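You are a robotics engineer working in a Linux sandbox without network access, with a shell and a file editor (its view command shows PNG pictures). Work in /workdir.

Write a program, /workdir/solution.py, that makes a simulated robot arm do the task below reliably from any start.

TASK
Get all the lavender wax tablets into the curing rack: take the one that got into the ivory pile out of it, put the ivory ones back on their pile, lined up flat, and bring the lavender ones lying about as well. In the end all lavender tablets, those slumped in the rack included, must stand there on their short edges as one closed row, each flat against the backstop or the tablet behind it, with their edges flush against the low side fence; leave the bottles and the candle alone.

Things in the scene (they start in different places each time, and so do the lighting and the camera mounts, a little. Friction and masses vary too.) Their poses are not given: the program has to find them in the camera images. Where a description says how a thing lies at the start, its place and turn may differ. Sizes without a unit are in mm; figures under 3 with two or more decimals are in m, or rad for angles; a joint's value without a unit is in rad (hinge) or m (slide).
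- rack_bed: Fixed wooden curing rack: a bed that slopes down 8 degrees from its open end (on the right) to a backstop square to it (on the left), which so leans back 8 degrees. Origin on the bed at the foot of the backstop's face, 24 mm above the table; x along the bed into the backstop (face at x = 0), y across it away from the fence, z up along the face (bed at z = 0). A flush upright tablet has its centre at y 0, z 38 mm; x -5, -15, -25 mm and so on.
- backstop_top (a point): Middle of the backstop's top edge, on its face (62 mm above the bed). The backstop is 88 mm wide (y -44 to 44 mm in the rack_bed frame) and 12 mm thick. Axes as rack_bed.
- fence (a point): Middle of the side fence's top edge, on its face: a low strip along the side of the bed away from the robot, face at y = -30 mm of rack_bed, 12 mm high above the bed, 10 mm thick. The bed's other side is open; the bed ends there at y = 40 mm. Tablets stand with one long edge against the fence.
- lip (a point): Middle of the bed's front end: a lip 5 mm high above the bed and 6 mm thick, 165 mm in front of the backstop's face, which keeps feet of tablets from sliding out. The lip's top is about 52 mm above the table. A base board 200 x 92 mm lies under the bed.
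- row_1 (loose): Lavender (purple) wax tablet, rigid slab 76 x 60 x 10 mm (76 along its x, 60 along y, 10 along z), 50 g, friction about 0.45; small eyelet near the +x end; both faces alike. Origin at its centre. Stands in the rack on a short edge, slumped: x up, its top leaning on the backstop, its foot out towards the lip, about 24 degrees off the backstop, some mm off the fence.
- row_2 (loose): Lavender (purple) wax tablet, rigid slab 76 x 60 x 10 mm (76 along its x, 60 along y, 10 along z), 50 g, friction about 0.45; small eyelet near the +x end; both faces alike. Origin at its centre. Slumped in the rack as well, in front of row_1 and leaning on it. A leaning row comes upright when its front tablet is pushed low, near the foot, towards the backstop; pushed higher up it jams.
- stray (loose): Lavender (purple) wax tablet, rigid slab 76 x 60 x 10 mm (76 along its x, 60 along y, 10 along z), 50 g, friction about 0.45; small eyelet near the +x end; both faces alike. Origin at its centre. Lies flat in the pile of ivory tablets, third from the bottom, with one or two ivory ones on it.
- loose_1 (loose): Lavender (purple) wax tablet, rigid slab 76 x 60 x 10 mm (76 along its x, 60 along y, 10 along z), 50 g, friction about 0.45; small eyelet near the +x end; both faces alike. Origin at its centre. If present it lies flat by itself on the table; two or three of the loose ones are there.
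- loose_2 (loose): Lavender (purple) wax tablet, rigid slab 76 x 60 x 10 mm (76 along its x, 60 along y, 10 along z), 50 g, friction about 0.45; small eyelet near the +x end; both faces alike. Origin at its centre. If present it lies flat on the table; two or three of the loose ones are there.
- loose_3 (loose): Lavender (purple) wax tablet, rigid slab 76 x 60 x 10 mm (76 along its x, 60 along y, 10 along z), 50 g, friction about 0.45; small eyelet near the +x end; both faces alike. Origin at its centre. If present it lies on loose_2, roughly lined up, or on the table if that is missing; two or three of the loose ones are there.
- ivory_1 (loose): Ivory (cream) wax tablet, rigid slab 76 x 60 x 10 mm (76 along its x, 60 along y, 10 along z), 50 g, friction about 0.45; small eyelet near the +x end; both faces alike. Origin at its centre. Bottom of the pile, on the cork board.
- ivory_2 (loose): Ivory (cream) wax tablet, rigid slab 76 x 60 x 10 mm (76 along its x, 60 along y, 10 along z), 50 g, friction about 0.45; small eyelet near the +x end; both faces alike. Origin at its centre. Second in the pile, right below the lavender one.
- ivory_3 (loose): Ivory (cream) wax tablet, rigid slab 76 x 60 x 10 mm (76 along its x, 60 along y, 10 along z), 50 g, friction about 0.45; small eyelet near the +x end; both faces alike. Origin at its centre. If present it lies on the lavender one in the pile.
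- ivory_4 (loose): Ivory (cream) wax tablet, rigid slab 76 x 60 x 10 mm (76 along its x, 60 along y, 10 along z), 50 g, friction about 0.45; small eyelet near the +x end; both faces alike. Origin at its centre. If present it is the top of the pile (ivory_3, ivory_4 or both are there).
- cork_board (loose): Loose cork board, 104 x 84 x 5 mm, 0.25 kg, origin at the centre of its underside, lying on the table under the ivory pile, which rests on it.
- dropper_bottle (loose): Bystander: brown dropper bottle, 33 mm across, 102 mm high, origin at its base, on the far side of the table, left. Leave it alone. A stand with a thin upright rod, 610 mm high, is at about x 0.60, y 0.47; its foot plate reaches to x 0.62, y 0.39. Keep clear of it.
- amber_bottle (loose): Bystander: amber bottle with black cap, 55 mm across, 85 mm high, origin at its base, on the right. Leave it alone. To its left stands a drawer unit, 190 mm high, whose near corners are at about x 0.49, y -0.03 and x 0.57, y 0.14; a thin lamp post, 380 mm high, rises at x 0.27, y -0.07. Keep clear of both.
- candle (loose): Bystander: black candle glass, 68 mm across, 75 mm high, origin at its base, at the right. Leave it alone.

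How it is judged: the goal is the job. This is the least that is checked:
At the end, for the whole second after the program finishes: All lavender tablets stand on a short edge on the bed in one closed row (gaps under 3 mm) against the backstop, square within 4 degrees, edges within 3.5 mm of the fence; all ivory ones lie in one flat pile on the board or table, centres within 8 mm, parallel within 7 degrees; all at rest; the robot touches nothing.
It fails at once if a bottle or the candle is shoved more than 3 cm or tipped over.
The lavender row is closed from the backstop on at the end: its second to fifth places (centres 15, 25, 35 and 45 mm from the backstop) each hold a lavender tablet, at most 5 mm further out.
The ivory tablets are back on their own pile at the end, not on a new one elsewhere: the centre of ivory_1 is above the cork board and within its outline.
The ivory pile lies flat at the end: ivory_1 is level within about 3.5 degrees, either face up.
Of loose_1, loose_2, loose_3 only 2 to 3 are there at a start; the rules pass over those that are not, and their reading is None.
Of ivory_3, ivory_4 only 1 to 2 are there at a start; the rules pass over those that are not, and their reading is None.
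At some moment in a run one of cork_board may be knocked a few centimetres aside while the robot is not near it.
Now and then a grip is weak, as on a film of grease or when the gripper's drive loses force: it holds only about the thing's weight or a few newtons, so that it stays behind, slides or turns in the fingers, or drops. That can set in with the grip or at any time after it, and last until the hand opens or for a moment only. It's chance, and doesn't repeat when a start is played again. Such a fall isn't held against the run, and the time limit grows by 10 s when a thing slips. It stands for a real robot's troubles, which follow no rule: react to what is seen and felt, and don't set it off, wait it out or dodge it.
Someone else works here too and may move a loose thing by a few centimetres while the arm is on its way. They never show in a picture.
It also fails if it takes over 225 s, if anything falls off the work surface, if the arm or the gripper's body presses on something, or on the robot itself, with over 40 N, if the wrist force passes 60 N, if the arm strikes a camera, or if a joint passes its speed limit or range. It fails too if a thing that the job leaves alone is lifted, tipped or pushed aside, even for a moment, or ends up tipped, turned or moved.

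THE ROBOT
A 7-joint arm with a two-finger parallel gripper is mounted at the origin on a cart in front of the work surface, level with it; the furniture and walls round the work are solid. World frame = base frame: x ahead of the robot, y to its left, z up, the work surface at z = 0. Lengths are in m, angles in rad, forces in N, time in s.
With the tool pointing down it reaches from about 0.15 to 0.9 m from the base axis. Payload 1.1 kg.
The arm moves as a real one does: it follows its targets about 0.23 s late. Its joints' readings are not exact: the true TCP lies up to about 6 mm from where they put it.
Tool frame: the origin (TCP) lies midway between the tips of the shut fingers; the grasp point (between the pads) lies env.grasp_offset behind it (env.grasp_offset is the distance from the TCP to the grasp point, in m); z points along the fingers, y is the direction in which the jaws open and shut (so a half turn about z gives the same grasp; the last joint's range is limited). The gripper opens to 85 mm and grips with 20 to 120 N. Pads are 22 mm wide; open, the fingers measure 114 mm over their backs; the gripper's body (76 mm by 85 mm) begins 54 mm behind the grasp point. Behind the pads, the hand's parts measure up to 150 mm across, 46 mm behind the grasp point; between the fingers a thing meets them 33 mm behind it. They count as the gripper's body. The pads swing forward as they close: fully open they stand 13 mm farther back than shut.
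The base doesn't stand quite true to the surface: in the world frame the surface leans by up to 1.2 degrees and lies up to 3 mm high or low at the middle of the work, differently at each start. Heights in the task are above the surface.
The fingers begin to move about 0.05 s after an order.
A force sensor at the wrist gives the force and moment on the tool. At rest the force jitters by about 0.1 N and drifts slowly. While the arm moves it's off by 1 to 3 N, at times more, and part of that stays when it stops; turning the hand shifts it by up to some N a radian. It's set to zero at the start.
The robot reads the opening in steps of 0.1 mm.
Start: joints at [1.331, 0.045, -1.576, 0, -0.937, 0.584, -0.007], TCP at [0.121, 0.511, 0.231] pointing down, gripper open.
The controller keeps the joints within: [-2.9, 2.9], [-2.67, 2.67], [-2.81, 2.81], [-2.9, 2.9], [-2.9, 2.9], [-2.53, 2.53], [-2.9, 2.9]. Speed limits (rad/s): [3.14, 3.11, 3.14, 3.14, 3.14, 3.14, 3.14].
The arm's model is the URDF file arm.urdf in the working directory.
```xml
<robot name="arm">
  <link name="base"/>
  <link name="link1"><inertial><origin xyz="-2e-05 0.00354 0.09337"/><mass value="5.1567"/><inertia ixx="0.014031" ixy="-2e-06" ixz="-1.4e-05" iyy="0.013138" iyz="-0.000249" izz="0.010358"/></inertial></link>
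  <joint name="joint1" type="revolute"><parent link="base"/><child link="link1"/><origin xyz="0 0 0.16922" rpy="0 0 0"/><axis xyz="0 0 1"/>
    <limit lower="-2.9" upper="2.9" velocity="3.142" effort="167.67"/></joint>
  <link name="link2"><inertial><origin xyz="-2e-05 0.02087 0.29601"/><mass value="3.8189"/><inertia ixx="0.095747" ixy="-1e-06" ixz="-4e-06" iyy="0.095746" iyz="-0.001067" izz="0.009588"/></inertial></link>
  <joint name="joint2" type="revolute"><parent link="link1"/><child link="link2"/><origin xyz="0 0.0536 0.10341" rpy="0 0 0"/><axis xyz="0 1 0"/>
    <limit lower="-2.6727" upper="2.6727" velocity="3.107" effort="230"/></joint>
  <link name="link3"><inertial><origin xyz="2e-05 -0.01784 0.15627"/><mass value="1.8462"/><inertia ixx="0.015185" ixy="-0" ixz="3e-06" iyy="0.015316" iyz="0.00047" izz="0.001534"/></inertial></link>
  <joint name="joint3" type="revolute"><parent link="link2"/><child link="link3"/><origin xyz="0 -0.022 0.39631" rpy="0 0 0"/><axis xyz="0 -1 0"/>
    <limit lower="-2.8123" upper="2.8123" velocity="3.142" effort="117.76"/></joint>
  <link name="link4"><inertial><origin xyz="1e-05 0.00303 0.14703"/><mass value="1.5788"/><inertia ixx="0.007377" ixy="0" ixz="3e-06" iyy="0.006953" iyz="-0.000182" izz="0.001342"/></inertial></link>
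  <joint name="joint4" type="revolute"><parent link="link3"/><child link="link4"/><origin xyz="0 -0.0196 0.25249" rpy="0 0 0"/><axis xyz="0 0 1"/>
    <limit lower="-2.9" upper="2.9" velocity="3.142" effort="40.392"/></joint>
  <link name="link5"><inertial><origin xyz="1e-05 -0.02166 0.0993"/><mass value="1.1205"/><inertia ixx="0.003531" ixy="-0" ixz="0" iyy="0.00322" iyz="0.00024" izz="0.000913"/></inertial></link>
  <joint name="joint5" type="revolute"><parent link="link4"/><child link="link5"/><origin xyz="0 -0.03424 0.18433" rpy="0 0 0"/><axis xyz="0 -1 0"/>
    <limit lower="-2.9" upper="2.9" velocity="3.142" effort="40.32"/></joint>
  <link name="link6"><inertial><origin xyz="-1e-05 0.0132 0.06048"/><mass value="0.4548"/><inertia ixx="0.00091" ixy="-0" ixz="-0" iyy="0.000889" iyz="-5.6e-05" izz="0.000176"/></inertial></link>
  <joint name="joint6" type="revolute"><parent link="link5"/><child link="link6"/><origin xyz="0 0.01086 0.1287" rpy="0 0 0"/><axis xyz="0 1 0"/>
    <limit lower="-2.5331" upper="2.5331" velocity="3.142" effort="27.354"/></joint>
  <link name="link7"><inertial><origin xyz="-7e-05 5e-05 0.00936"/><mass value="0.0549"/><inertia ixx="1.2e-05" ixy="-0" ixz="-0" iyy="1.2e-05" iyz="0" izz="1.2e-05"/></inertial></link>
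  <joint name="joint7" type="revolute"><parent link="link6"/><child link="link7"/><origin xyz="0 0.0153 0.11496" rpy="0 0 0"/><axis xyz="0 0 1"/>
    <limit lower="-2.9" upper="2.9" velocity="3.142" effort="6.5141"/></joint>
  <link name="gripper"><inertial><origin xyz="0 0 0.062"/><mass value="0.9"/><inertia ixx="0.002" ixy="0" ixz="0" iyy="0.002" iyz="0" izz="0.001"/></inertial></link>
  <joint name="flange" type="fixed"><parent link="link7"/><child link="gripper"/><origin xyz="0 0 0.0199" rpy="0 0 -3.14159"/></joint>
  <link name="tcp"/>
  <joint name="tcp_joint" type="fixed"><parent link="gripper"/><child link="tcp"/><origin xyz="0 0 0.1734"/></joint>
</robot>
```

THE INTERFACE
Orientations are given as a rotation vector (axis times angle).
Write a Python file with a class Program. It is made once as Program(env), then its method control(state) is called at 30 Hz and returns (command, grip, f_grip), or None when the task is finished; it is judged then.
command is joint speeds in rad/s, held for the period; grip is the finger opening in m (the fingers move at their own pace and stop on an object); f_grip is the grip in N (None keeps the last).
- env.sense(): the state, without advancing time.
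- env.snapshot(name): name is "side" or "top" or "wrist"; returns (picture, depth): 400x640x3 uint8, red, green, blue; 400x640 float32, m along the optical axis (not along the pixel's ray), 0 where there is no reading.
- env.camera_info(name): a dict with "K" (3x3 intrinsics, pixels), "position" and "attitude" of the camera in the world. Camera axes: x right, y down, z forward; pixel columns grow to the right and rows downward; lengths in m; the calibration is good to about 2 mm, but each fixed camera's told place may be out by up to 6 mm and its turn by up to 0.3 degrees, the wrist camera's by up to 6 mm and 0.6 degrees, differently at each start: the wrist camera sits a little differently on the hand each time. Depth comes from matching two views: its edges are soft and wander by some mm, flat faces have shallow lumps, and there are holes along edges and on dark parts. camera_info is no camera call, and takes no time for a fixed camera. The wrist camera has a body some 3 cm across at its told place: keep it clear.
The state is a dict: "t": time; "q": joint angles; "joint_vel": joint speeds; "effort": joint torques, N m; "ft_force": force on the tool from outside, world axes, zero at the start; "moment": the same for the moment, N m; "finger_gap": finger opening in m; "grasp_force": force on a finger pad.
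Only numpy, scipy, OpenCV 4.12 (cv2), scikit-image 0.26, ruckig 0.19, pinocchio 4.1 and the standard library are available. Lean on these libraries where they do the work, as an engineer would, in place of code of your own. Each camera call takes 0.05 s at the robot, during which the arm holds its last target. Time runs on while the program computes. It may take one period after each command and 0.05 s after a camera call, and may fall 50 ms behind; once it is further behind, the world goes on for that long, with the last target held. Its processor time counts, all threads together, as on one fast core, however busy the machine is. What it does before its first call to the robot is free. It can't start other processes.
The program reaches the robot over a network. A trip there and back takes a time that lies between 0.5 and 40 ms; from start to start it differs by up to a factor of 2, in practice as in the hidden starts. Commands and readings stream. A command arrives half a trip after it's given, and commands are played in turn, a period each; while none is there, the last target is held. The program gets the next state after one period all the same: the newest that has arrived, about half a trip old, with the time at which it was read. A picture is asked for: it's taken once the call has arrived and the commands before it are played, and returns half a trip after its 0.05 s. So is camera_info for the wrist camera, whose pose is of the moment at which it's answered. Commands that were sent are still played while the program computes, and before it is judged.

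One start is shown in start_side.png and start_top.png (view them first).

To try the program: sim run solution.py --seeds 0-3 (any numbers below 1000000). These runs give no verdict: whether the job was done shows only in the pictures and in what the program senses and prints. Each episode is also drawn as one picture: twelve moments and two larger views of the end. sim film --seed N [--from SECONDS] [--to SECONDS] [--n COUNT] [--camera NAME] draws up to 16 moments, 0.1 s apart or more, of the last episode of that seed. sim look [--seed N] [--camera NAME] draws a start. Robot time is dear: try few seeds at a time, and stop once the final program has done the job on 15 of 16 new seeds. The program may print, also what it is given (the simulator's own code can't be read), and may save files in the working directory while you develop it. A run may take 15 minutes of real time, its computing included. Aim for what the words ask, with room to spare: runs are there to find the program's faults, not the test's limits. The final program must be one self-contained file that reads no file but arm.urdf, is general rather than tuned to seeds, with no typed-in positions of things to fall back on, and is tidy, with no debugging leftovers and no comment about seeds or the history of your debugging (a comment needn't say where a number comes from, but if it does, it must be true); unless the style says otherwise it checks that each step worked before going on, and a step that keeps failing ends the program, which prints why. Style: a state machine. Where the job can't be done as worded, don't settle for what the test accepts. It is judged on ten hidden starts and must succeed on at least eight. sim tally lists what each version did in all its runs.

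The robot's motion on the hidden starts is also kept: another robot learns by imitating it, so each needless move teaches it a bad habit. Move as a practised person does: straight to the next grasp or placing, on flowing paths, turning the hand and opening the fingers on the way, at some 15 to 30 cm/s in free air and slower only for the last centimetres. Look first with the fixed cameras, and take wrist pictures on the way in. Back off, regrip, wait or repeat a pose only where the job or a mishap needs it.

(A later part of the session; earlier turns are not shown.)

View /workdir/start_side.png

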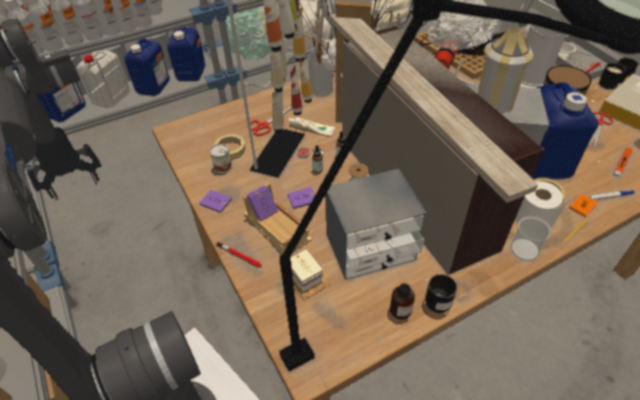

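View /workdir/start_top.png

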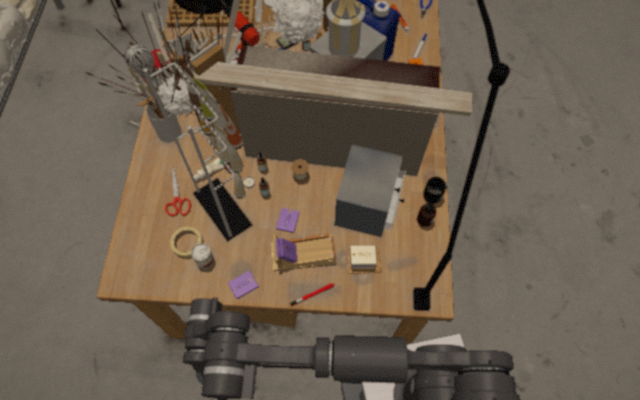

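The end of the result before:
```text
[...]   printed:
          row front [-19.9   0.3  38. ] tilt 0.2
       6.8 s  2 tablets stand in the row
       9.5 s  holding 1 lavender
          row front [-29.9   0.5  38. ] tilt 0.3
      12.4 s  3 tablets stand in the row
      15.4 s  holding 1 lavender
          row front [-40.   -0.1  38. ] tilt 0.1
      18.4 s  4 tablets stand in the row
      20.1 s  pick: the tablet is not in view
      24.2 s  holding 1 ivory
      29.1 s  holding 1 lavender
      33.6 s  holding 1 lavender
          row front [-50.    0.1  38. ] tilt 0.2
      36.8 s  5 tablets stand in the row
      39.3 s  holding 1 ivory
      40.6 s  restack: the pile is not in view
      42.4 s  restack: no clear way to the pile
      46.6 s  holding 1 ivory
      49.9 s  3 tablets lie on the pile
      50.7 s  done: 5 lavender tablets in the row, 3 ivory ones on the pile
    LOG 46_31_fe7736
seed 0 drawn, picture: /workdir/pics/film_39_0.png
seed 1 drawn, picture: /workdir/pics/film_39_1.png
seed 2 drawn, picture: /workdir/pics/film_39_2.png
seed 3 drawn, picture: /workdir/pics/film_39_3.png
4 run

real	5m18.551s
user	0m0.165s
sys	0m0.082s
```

```bash
cd /workdir; python dev/lg.py 0 27.5 28.5 r 1; python dev/lg.py 0 50.3 51.4 r 2; python dev/lg.py 2 32.6 33.7 r 2; python dev/lg.py 1 11.0 11.9 r 1;  python dev/lg.py 1 9 15 p;cp pics/a.png pics/b.png;python dev/lg.py 2 30 34 p; python dev/lg.py 0 25 29 p
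```

View /workdir/pics/a.png

```text
27.52 stand     [-49.    0.6  27.8] [-52.6   1.8  30.1] [-1.1 -0.3 -1.6] 58.3 38.6 0ms
27.55 stand     [-48.4   0.5  27.7] [-51.7   1.4  29.4] [-1.4  0.  -2.5] 58.3 38.6 1ms
27.58 stand     [-47.9   0.5  27.6] [-50.8   1.   29. ] [-1.4  0.1 -1.8] 58.3 38.6 0ms
27.62 stand     [-47.5   0.4  27.5] [-50.    0.6  28.7] [-1.5  0.1 -1.7] 58.3 38.6 0ms
27.65 stand     [-47.1   0.4  27.4] [-49.3   0.3  28.6] [-2.   0.3 -2. ] 58.3 38.6 0ms
27.68 stand     [-46.7   0.3  27.4] [-48.7   0.2  28.5] [-2.   0.2 -2.8] 58.3 38.6 0ms
27.72 stand     [-46.3   0.3  27.3] [-48.1   0.1  28.5] [-1.6  0.2 -2.3] 58.3 38.6 0ms
27.75 stand     [-46.    0.2  27.3] [-47.6   0.1  28.5] [-2.1  0.2 -1.8] 58.3 38.6 0ms
27.78 stand     [-45.6   0.2  27.3] [-47.1   0.1  28.5] [-1.6  0.4 -1.8] 58.3 38.6 0ms
27.82 stand     [-45.2   0.2  27.2] [-46.7   0.1  28.5] [-1.9  0.1 -1.9] 58.3 38.6 0ms
27.85 stand     [-44.9   0.2  27.2] [-46.3   0.1  28.5] [-2.1  0.7 -1.9] 58.3 38.6 0ms
27.88 stand     [-44.5   0.1  27.2] [-45.9   0.1  28.5] [-2.   0.3 -2.2] 58.3 38.6 0ms
27.92 stand     [-44.1   0.1  27.2] [-45.6   0.1  28.5] [-2.1 -0.1 -2. ] 58.3 38.6 0ms
27.95 stand     [-43.8   0.1  27.1] [-45.2   0.1  28.5] [-2.4  0.2 -1.8] 58.3 38.6 0ms
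27.98 stand     [-43.4   0.1  27.1] [-44.8   0.2  28.5] [-2.3  0.4 -2.1] 58.3 38.6 0ms
28.02 stand     [-43.    0.1  27.1] [-44.4   0.2  28.5] [-2.3  0.2 -1.7] 58.3 38.7 1ms
28.05 stand     [-42.7   0.   27.1] [-44.    0.2  28.5] [-3.4  0.5 -0.8] 58.3 39.0 1ms
28.08 stand     [-44.5   0.1  28.5] [-43.8   0.1  28.4] [-10.1   1.    1.5] 58.3 39.9 2ms
28.12 stand     [-44.5   0.1  28.5] [-43.6   0.   28.3] [-19.1   3.8   5.5] 58.3 41.0 0ms
28.15 stand     [-44.5   0.1  28.5] [-43.5   0.   28.2] [-3.   0.3 -2.7] 59.6 9.5 0ms
28.18 stand     [-44.5   0.1  28.5] [-43.3  -0.1  28.3] [-1.9  0.1 -1.7] 64.1 0.0 0ms
28.22 stand     [-44.5   0.1  28.5] [-43.2  -0.2  28.4] [-1.6  0.4 -1.3] 68.8 0.0 0ms
28.25 check_row [-44.5   0.1  28.5] [-43.2  -0.2  28.5] [-2.2  0.1 -1.8] 71.7 0.0 0ms
28.28 check_row [-44.5   0.1  28.5] [-43.2  -0.2  28.5] [-2.   0.5 -1.5] 72.0 0.0 0ms
28.32 check_row [-44.5   0.1  28.5] [-43.2  -0.2  28.5] [-1.9  0.3 -1.7] 72.0 0.0 0ms
28.35 upright_row [-44.5   0.1  28.5] [-43.2  -0.2  28.5] [-2.2  0.2 -1.7] 72.0 0.0 123ms
28.44 upright_row [-44.6   0.1  28.6] [-43.2  -0.2  28.5] [-2.1  0.1 -1.5] 72.0 0.0 0ms
28.48 upright_row [-44.9   0.1  28.8] [-43.2  -0.2  28.5] [-2.3  0.2 -1.4] 72.0 0.0 0ms
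50.36 stand     [-61.8   0.5  27.1] [-66.9   1.2  33.9] [-2.   0.1 -2.3] 58.3 38.6 0ms
50.42 stand     [-60.1   0.3  26. ] [-64.7   1.2  30.7] [-1.9  0.5 -2.3] 58.3 38.6 0ms
50.49 stand     [-58.8   0.1  25.5] [-62.5   0.7  28.6] [-2.   0.6 -2.6] 58.3 38.6 1ms
50.56 stand     [-57.8  -0.   25.3] [-60.6   0.4  27.6] [-1.9  0.8 -2.5] 58.3 38.7 0ms
50.62 stand     [-57.   -0.1  25.2] [-59.    0.4  27.1] [-2.   1.6 -1.5] 58.3 38.7 0ms
50.69 stand     [-56.3  -0.2  25.1] [-57.9   0.4  26.6] [-2.   1.6 -1.7] 58.3 38.8 0ms
50.76 stand     [-55.6  -0.2  25. ] [-57.    0.4  26.3] [-2.5  2.2 -1.7] 58.3 38.8 0ms
50.83 stand     [-54.8  -0.3  25. ] [-56.2   0.4  26.1] [-2.7  3.  -1.1] 58.3 38.9 0ms
50.89 stand     [-54.1  -0.3  24.9] [-55.5   0.4  25.9] [-2.9  3.9 -1.6] 58.3 38.9 1ms
50.96 stand     [-53.4  -0.3  24.8] [-54.8   0.4  25.7] [-3.1  4.1 -1.3] 58.3 39.0 0ms
51.02 stand     [-52.6  -0.4  24.8] [-54.    0.4  25.5] [-3.7  4.4 -1.3] 58.3 39.0 0ms
51.09 stand     [-54.4   0.4  25.5] [-53.6   0.4  25.4] [-22.8   8.2   6.8] 58.3 41.4 0ms
51.16 stand     [-54.4   0.4  25.5] [-53.5  -0.7  25.2] [-1.8  0.2 -2.1] 64.1 0.0 0ms
51.23 check_row [-54.4   0.4  25.5] [-53.4  -2.2  25.5] [-1.5 -0.4 -1. ] 71.7 0.0 0ms
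51.29 check_row [-54.4   0.4  25.5] [-53.4  -2.3  25.6] [-1.6  0.2 -1.2] 72.0 0.0 0ms
32.63 stand     [-53.1   2.3  25.6] [-55.7   2.1  35.5] [-0.8  1.1 -0.9] 58.1 38.6 0ms
32.70 stand     [-51.3   1.9  24.1] [-54.6   0.8  32.8] [1.4 3.1 4.4] 58.1 38.7 0ms
32.77 stand     [-49.8   1.6  23.4] [-53.3   1.   30. ] [-0.2  3.3  0.4] 58.1 38.6 0ms
32.83 stand     [-48.7   1.5  23.1] [-52.7   1.4  26.5] [-0.1  1.2 -0.3] 58.1 38.7 0ms
32.90 stand     [-47.8   1.4  22.9] [-51.4   2.   24.5] [-0.3  1.4 -1.4] 58.1 38.7 0ms
32.97 stand     [-47.1   1.3  22.8] [-49.9   1.9  23.8] [ 0.1  1.1 -0.7] 58.1 38.7 0ms
33.03 stand     [-46.3   1.2  22.6] [-48.6   1.4  23.7] [-0.3  0.9 -0.2] 58.1 38.7 0ms
33.10 stand     [-45.6   1.2  22.5] [-47.6   1.1  23.6] [-0.4  2.  -0.6] 58.1 38.7 0ms
33.17 stand     [-44.9   1.1  22.4] [-46.7   1.1  23.4] [-0.6  1.8 -0.4] 58.1 38.7 0ms
33.23 stand     [-44.2   1.1  22.4] [-45.9   1.1  23.2] [-1.   2.  -0.6] 58.1 38.8 0ms
33.30 stand     [-43.4   1.1  22.3] [-45.1   1.1  23. ] [-1.   2.2 -0.3] 58.1 38.8 0ms
33.37 stand     [-45.2   1.1  22.9] [-44.5   1.1  22.9] [-15.3   5.6   6.3] 58.1 40.7 0ms
33.43 stand     [-45.2   1.1  22.9] [-44.4   1.1  22.7] [-1.1  3.1 -1. ] 59.6 10.1 0ms
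33.50 stand     [-45.2   1.1  22.9] [-44.1   0.3  22.8] [-0.2  1.   0.7] 68.6 0.0 0ms
33.57 check_row [-45.2   1.1  22.9] [-44.   0.  23.] [-0.2  1.2 -0.2] 72.0 0.0 0ms
33.63 upright_row [-45.3   1.1  23. ] [-44.   0.  23.] [-0.2  1.1  0.2] 72.0 0.0 214ms
11.02 stand     [-49.8 -19.5  90.6] [-42.3 -35.9 106.6] [0.6 2.2 0.3] 58.1 38.5 0ms
11.05 stand     [-50.9 -15.9  87. ] [-44.6 -33.1 104. ] [0.6 3.  1.9] 58.1 38.5 0ms
11.08 stand     [-51.8 -11.9  83.2] [-46.6 -30.3 101.1] [0.3 3.6 2.2] 58.1 38.5 0ms
11.12 stand     [-52.3  -8.   79.4] [-48.2 -27.5  98.1] [0.7 0.6 0.9] 58.1 38.5 65ms
11.20 stand     [-52.6  -4.1  75.7] [-51.5 -19.6  89.5] [1.2 2.2 0. ] 58.1 38.5 0ms
11.23 stand     [-52.4  -0.7  72. ] [-52.6 -16.8  86.7] [1.9 1.5 0.2] 58.1 38.5 0ms
11.27 stand     [-51.9   2.1  68.2] [-53.6 -14.6  84.6] [ 0.8  0.7 -0.2] 58.1 38.5 0ms
11.30 stand     [-50.9   3.8  64.1] [-54.3 -12.6  82.7] [2.1 1.9 0.8] 58.1 38.5 0ms
11.33 stand     [-49.1   4.4  59.1] [-54.5 -10.7  80.7] [2.9 1.2 1.1] 58.1 38.5 0ms
11.37 stand     [-46.7   4.2  53.5] [-54.4  -8.7  78.2] [1.2 0.2 2.1] 58.1 38.5 0ms
11.40 stand     [-44.5   3.8  48.6] [-53.8  -6.6  75.1] [ 0.2  0.3 -1.4] 58.1 38.5 0ms
11.43 stand     [-42.4   3.4  44.5] [-52.9  -4.5  71.1] [-0.9  2.  -1.2] 58.1 38.5 0ms
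11.47 stand     [-40.8   3.1  41.1] [-51.5  -2.5  66.3] [-0.2  0.4 -1.4] 58.1 38.6 62ms
11.56 stand     [-39.3   2.9  38.1] [-46.9   0.3  52.2] [ 0.4  1.8 -1. ] 58.1 38.6 0ms
11.59 stand     [-38.1   2.6  35.7] [-45.2   0.4  48.2] [ 1.3  2.7 -1.1] 58.1 38.6 0ms
11.62 stand     [-37.    2.4  33.6] [-43.8   0.2  45. ] [ 0.3  1.8 -0.9] 58.1 38.6 0ms
11.66 stand     [-36.    2.2  32. ] [-42.6  -0.4  42.3] [-0.   1.7 -0.6] 58.1 38.6 0ms
11.69 stand     [-35.    1.9  30.7] [-41.4  -0.8  40. ] [ 1.   1.6 -1.2] 58.1 38.6 0ms
11.72 recover   [-40.3  -0.1  42.9] [-39.5  -0.7  39. ] [-3.6  3.  18.9] 58.1 39.7 5ms
11.76 recover   [-40.3  -0.1  43. ] [-37.4  -0.7  38.8] [-4.1  2.1 14. ] 58.1 39.6 0ms
11.79 recover   [-40.4  -0.   43.4] [-35.8  -0.9  38.6] [-1.4  2.1 18.3] 58.1 39.5 0ms
11.82 recover   [-40.5   0.1  44. ] [-35.4  -1.   38.4] [-2.7  2.2 14.2] 58.1 39.5 0ms
11.86 recover   [-40.7   0.2  45.2] [-35.4  -1.1  38.5] [-3.   1.7 13.2] 58.1 39.6 0ms
11.89 recover   [-41.    0.4  47. ] [-35.5  -1.1  38.8] [-0.5  1.1  5.5] 58.1 38.9 0ms
9.4 pick [448.8 354.6  19.5] [93.4  8.1  0.4] [([472.6, 450.6, 3.8], 161.0, 9.9)] False
10.6 stand [448.8 354.6  19.5] [93.4  8.1  0.4] [([648.4, 244.6, 3.0], 137.9, 9.9)] (array([ -5.5,   0. , -10.6]), 45.0)
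11.1 stand [449.8 356.7  20.2] [93.7  7.9  0.3] [] (array([ -5.9,   0. , -11. ]), 45.0)
11.5 stand [449.8 354.7  19.4] [93.3  8.1  0.4] [] (array([ -5.7,   0. , -10.9]), 44.9)
12.4 recover [449.8 354.7  19.4] [93.3  8.1  0.4] [] (array([ -5.8,   0. , -10.9]), 44.4)
13.1 stand [449.7 354.2  19.6] [93.2  8.   0.4] [] (array([ -5.7,  -0. , -10.8]), 44.4)
14.3 check_row [449.4 354.   19.3] [93.1  8.1  0.4] [] False
30.2 pick [484.5 291.3  14.1] [78.4  8.1  0.8] [([424.7, -81.5, 25.5], 95.9, 34.9)] False
31.7 stand [484.5 291.3  14.1] [78.4  8.1  0.8] [([390.5, 50.5, 11.4], -88.6, 20.0)] (array([-5.1,  0. , -9.5]), 23.2)
32.1 stand [484.5 291.3  14.1] [78.4  8.1  0.8] [] (array([-4.9,  0. , -9.5]), 23.0)
32.4 stand [483.3 290.8  13.4] [78.8  8.3  1. ] [] (array([-4.4,  0. , -9.3]), 23.1)
33.6 check_row [485.6 296.1  27. ] [77.8  2.   1.4] [] False
25.3 pick [532.  390.8  17.9] [76.4  8.1 -0.1] [([661.5, 242.6, 4.8], 50.5, 10.0)] False
26.4 stand [532.  390.8  17.9] [76.4  8.1 -0.1] [] (array([-5.3, -0. , -9.7]), 23.2)
26.8 stand [532.  390.8  17.9] [76.4  8.1 -0.1] [] (array([-4.9, -0. , -9.5]), 23.2)
27.1 stand [530.4 390.5  17.3] [77.   8.1  0.4] [] (array([-4.8, -0. , -9.6]), 23.1)
28.4 check_row [530.6 393.7  23.4] [76.9  5.1  0.7] [] False
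28.8 upright_row [530.9 394.5  17.5] [77.   7.6 -0. ] [] False
```

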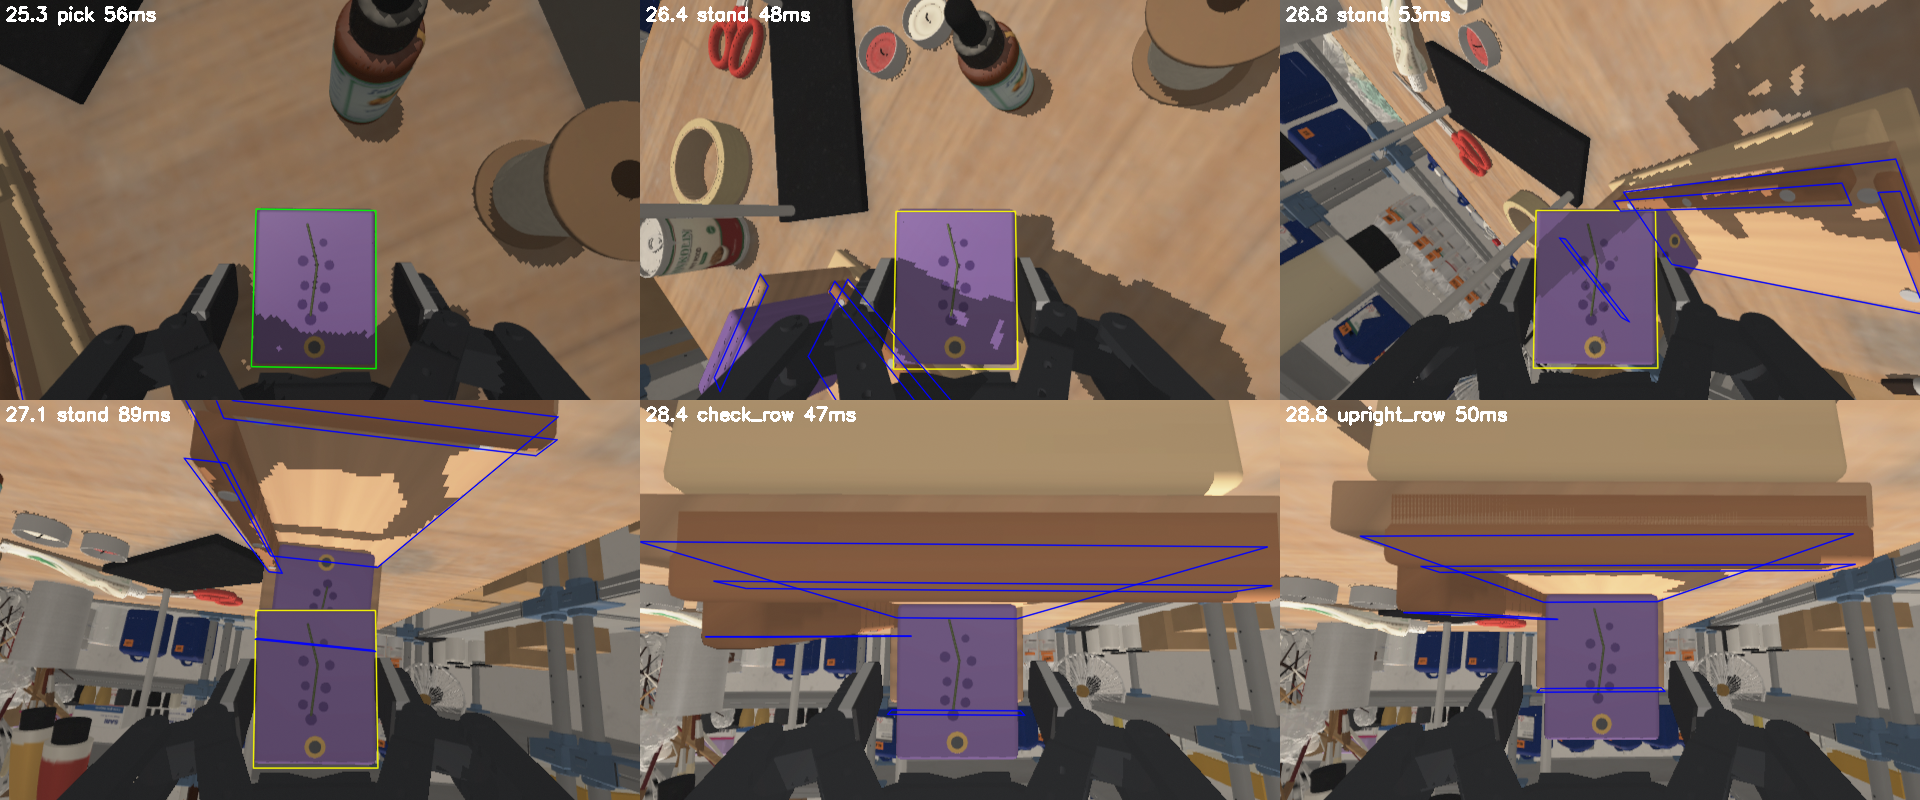

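```bash
cd /workdir; python dev/lg.py 3 19 22 p;cp pics/a.png pics/b.png;python dev/lg.py 3 37 50 p; python dev/sm.py 0 3
```

View /workdir/pics/b.png

View /workdir/pics/a.png

```text
19.5 pick [456.2 314.7  17.4] [86.7  7.8  0.5] [] False
19.7 pick [456.2 314.7  17.4] [86.7  7.8  0.5] [([423.3, 38.0, 38.0], 15.0, 44.9)] False
19.9 pick [456.2 314.7  17.4] [86.7  7.8  0.5] [] False
37.7 pick [456.5 314.6  17.4] [86.7  7.8  0.4] [] False
38.1 pick [456.5 314.6  17.4] [86.7  7.8  0.4] [] False
38.3 pick [456.5 314.6  17.4] [86.7  7.8  0.4] [([332.5, 132.7, 4.7], 49.8, 9.8)] False
39.0 pick [456.5 314.6  17.4] [86.7  7.8  0.4] [([332.2, 133.2, 4.8], 49.6, 9.1)] False
40.0 restack [456.5 314.6  17.4] [86.7  7.8  0.4] [] (array([ -1.5,  -0. , -10.1]), 13.0)
40.2 restack [456.5 314.6  17.4] [86.7  7.8  0.4] [] (array([ -1.5,  -0. , -10.1]), 13.1)
40.3 restack [456.5 314.6  17.4] [86.7  7.8  0.4] [] (array([ -1.6,  -0. , -10.2]), 13.1)
42.4 search [456.5 314.6  17.4] [86.7  7.8  0.4] [([393.3, 39.3, 16.1], 16.0, 25.0)] (array([ -1.5,  -0. , -10.2]), 13.0)
43.2 lay_aside [456.5 314.6  17.4] [86.7  7.8  0.4] [] (array([ -1.6,  -0. , -10.1]), 12.9)
43.5 lay_aside [456.5 314.6  17.4] [86.7  7.8  0.4] [] (array([ -1.5,  -0. , -10.1]), 13.1)
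44.9 lay_aside [456.5 314.6  17.4] [86.7  7.8  0.4] [([573.7, 202.7, 2.5], -128.4, 9.5)] False
45.6 pick [456.5 314.6  17.4] [86.7  7.8  0.4] [([574.0, 202.9, 2.6], -128.5, 9.9)] False
46.3 pick [456.5 314.6  17.4] [86.7  7.8  0.4] [([573.1, 202.0, 3.1], -128.2, 9.8)] False
48.2 restack [456.5 314.6  17.4] [86.7  7.8  0.4] [] (array([  2.2,  -0. , -12.4]), 0.1)
48.5 restack [456.5 314.6  17.4] [86.7  7.8  0.4] [] (array([  2.2,  -0. , -12.4]), 0.1)
48.7 restack [456.5 314.6  17.4] [86.7  7.8  0.4] [] (array([  2.2,  -0. , -12.4]), 0.1)
49.9 restack [456.5 314.6  17.4] [86.7  7.8  0.4] [([392.8, 36.4, 28.5], 15.2, 34.9)] False
seed 0
    0.2 upright_row  5.0s len 0.60 direct 0.47 zmax 0.22 vmax 0.29 cpu   92ms Fmax 19.6 at 4.8 [ -6. -17.   7.] grip 0
    5.2 flush_row   1.5s len 0.06 direct 0.03 zmax 0.05 vmax 0.16 cpu    9ms Fmax  5.3 at 6.7 [-5. -1.  2.] grip 0
    6.8 check_row   0.1s len 0.00 direct 0.00 zmax 0.03 vmax 0.00 cpu    1ms Fmax  8.4 at 6.8 [-8. -0.  3.] grip 0
    6.9 pick        2.8s len 0.27 direct 0.16 zmax 0.08 vmax 0.24 cpu  223ms Fmax  8.2 at 6.9 [-8. -0.  3.] grip 0
    9.7 stand       2.8s len 0.24 direct 0.15 zmax 0.09 vmax 0.20 cpu  131ms Fmax 22.0 at 12.3 [-10. -18.   8.] grip 38
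   12.4 check_row   0.1s len 0.00 direct 0.00 zmax 0.05 vmax 0.00 cpu    0ms Fmax  2.7 at 12.4 [-1. -2. -1.] grip 0
   12.5 pick        2.5s len 0.31 direct 0.19 zmax 0.10 vmax 0.30 cpu  267ms Fmax 10.5 at 15.0 [-1. -3. 10.] grip 0
   15.0 lay_aside   2.9s len 0.36 direct 0.28 zmax 0.08 vmax 0.29 cpu  273ms Fmax 17.4 at 15.0 [-4. -4. 16.] grip 40
   18.0 pick        2.0s len 0.09 direct 0.01 zmax 0.03 vmax 0.17 cpu  230ms Fmax 10.5 at 20.0 [-2.  1. 10.] grip 0
   20.0 stand       2.6s len 0.23 direct 0.13 zmax 0.09 vmax 0.20 cpu   95ms Fmax 18.3 at 22.5 [ -9. -15.   6.] grip 36
   22.6 check_row   0.1s len 0.00 direct 0.00 zmax 0.05 vmax 0.00 cpu    0ms Fmax  3.1 at 22.7 [-1. -3. -1.] grip 0
   22.7 pick        2.9s len 0.30 direct 0.19 zmax 0.10 vmax 0.22 cpu  201ms Fmax  6.8 at 25.6 [ 1. -1.  7.] grip 0
   25.6 stand       2.7s len 0.28 direct 0.19 zmax 0.11 vmax 0.28 cpu  231ms Fmax 20.2 at 28.1 [ -8. -17.   7.] grip 38
   28.2 check_row   0.1s len 0.00 direct 0.00 zmax 0.06 vmax 0.00 cpu    0ms Fmax  2.8 at 28.2 [-1. -2. -2.] grip 0
   28.4 upright_row  2.6s len 0.14 direct 0.02 zmax 0.08 vmax 0.20 cpu  123ms Fmax 18.5 at 30.4 [ -6. -16.   8.] grip 0
   30.9 flush_row   1.5s len 0.05 direct 0.04 zmax 0.05 vmax 0.15 cpu    4ms Fmax  4.1 at 32.4 [-4. -0.  1.] grip 0
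   32.4 check_row   0.1s len 0.00 direct 0.00 zmax 0.04 vmax 0.00 cpu    2ms Fmax  7.5 at 32.5 [-7.  0.  3.] grip 0
   32.5 pick        3.7s len 0.64 direct 0.47 zmax 0.21 vmax 0.28 cpu  808ms Fmax 32.6 at 36.2 [-2.  2. 32.] grip 0
   36.3 lay_aside   2.4s len 0.21 direct 0.15 zmax 0.07 vmax 0.28 cpu  122ms Fmax 30.4 at 36.3 [-2.  2. 30.] grip 9
   38.7 pick        2.6s len 0.30 direct 0.14 zmax 0.12 vmax 0.29 cpu  530ms Fmax 30.5 at 41.2 [-2.  2. 30.] grip 0
   41.2 lay_aside   2.8s len 0.32 direct 0.24 zmax 0.06 vmax 0.29 cpu  233ms Fmax 28.6 at 41.2 [-2.  2. 28.] grip 39
   44.0 pick        1.7s len 0.26 direct 0.23 zmax 0.11 vmax 0.29 cpu  768ms Fmax  5.8 at 45.5 [-3. -5. -1.] grip 0
   45.8 pick        2.0s len 0.13 direct 0.11 zmax 0.11 vmax 0.21 cpu  270ms Fmax 18.7 at 47.7 [-2.  1. 19.] grip 0
   47.7 stand       3.5s len 0.55 direct 0.47 zmax 0.11 vmax 0.30 cpu  139ms Fmax 25.2 at 51.1 [-13. -20.   8.] grip 35
   51.2 check_row   0.1s len 0.00 direct 0.00 zmax 0.06 vmax 0.00 cpu    0ms Fmax  2.1 at 51.3 [-0. -2. -1.] grip 0
   51.3 upright_row  2.6s len 0.15 direct 0.02 zmax 0.09 vmax 0.20 cpu  207ms Fmax 19.8 at 53.4 [ -6. -17.   7.] grip 0
   53.9 flush_row   1.5s len 0.05 direct 0.04 zmax 0.05 vmax 0.15 cpu   10ms Fmax  4.5 at 54.5 [-1. -4. -1.] grip 0
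   55.4 check_row   0.1s len 0.00 direct 0.00 zmax 0.04 vmax 0.00 cpu    1ms Fmax  7.2 at 55.5 [-7. -0.  3.] grip 0
   55.5 pick        2.6s len 0.33 direct 0.23 zmax 0.09 vmax 0.28 cpu  309ms Fmax 21.7 at 58.1 [-4. -1. 21.] grip 0
   58.2 restack     3.1s len 0.37 direct 0.27 zmax 0.09 vmax 0.28 cpu  132ms Fmax 22.6 at 58.2 [-5.  0. 22.] grip 37
   61.2 pick        2.6s len 0.31 direct 0.17 zmax 0.09 vmax 0.28 cpu  488ms Fmax 21.9 at 63.8 [-4. -2. 22.] grip 0
   63.8 restack     2.8s len 0.27 direct 0.17 zmax 0.10 vmax 0.28 cpu  157ms Fmax 22.7 at 63.8 [-5.  1. 22.] grip 36
   66.6 finish      0.9s len 0.05 direct 0.05 zmax 0.08 vmax 0.17 cpu   60ms Fmax  4.0 at 67.1 [ 1. -3. -1.] grip 0
seed 3
    0.3 upright_row  4.9s len 0.58 direct 0.44 zmax 0.24 vmax 0.29 cpu  122ms Fmax 19.5 at 4.7 [ -5. -17.   8.] grip 0
    5.2 flush_row   1.5s len 0.04 direct 0.03 zmax 0.04 vmax 0.13 cpu   12ms Fmax  3.8 at 6.7 [-4.  0.  0.] grip 0
    6.7 check_row   0.1s len 0.00 direct 0.00 zmax 0.03 vmax 0.00 cpu    0ms Fmax  6.9 at 6.8 [-7.  0.  2.] grip 0
    6.8 pick        2.7s len 0.26 direct 0.13 zmax 0.09 vmax 0.24 cpu  279ms Fmax 11.7 at 9.5 [-2. -1. 12.] grip 0
    9.5 stand       2.8s len 0.26 direct 0.15 zmax 0.10 vmax 0.24 cpu  197ms Fmax 21.2 at 12.1 [-10. -17.   9.] grip 37
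   12.3 check_row   0.1s len 0.00 direct 0.00 zmax 0.05 vmax 0.00 cpu    0ms Fmax  1.2 at 12.3 [-0. -1. -1.] grip 0
   12.4 pick        3.0s len 0.34 direct 0.17 zmax 0.13 vmax 0.22 cpu  244ms Fmax  7.3 at 15.3 [-1. -0.  7.] grip 0
   15.4 stand       3.0s len 0.37 direct 0.18 zmax 0.13 vmax 0.29 cpu  137ms Fmax 15.1 at 18.2 [ -7. -12.   6.] grip 38
   18.3 check_row   0.1s len 0.00 direct 0.00 zmax 0.05 vmax 0.00 cpu    0ms Fmax  1.0 at 18.4 [-0. -1. -1.] grip 0
   18.4 pick        1.7s len 0.26 direct 0.24 zmax 0.08 vmax 0.28 cpu  415ms Fmax  5.8 at 19.8 [ 4. -4.  2.] grip 0
   20.1 search      1.9s len 0.12 direct 0.10 zmax 0.11 vmax 0.11 cpu  140ms Fmax  3.0 at 20.7 [-2. -2. -1.] grip 0
   22.0 pick        2.2s len 0.18 direct 0.13 zmax 0.11 vmax 0.23 cpu  349ms Fmax 26.1 at 24.1 [-3. -1. 26.] grip 0
   24.2 lay_aside   2.5s len 0.20 direct 0.14 zmax 0.05 vmax 0.28 cpu  461ms Fmax 24.8 at 24.5 [-3. -1. 25.] grip 39
   26.6 pick        2.4s len 0.19 direct 0.14 zmax 0.05 vmax 0.19 cpu  388ms Fmax 23.5 at 29.1 [-4. -2. 23.] grip 0
   29.1 lay_aside   2.6s len 0.22 direct 0.15 zmax 0.05 vmax 0.23 cpu  319ms Fmax 24.3 at 29.1 [-5. -2. 24.] grip 35
   31.7 pick        1.9s len 0.07 direct 0.01 zmax 0.03 vmax 0.17 cpu  229ms Fmax 11.6 at 33.5 [-0.  2. 12.] grip 0
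   33.6 stand       3.1s len 0.44 direct 0.39 zmax 0.09 vmax 0.29 cpu  214ms Fmax 17.4 at 36.6 [ -9. -14.   6.] grip 37
   36.7 check_row   0.1s len 0.00 direct 0.00 zmax 0.05 vmax 0.00 cpu    0ms Fmax  1.1 at 36.7 [-0. -1. -1.] grip 0
   36.8 pick        2.5s len 0.23 direct 0.19 zmax 0.07 vmax 0.20 cpu  474ms Fmax 18.7 at 39.3 [-3. -2. 18.] grip 0
   39.3 restack     1.3s len 0.16 direct 0.14 zmax 0.05 vmax 0.29 cpu  163ms Fmax 18.1 at 39.4 [-3. -3. 18.] grip 36
   40.6 search      1.9s len 0.13 direct 0.11 zmax 0.11 vmax 0.11 cpu  192ms Fmax  4.6 at 41.4 [-2. -4. -2.] grip 39
   42.4 lay_aside   2.4s len 0.22 direct 0.19 zmax 0.11 vmax 0.28 cpu  245ms Fmax  3.9 at 43.0 [-4. -0. -1.] grip 39
   44.9 pick        1.8s len 0.08 direct 0.01 zmax 0.03 vmax 0.17 cpu  696ms Fmax 16.4 at 46.6 [-2. -1. 16.] grip 0
   46.6 restack     3.2s len 0.38 direct 0.25 zmax 0.10 vmax 0.29 cpu  220ms Fmax 17.7 at 46.6 [-3. -1. 17.] grip 39
   49.9 finish      0.9s len 0.05 direct 0.05 zmax 0.06 vmax 0.17 cpu   78ms Fmax  2.5 at 50.3 [-2.  0. -2.] grip 0
```

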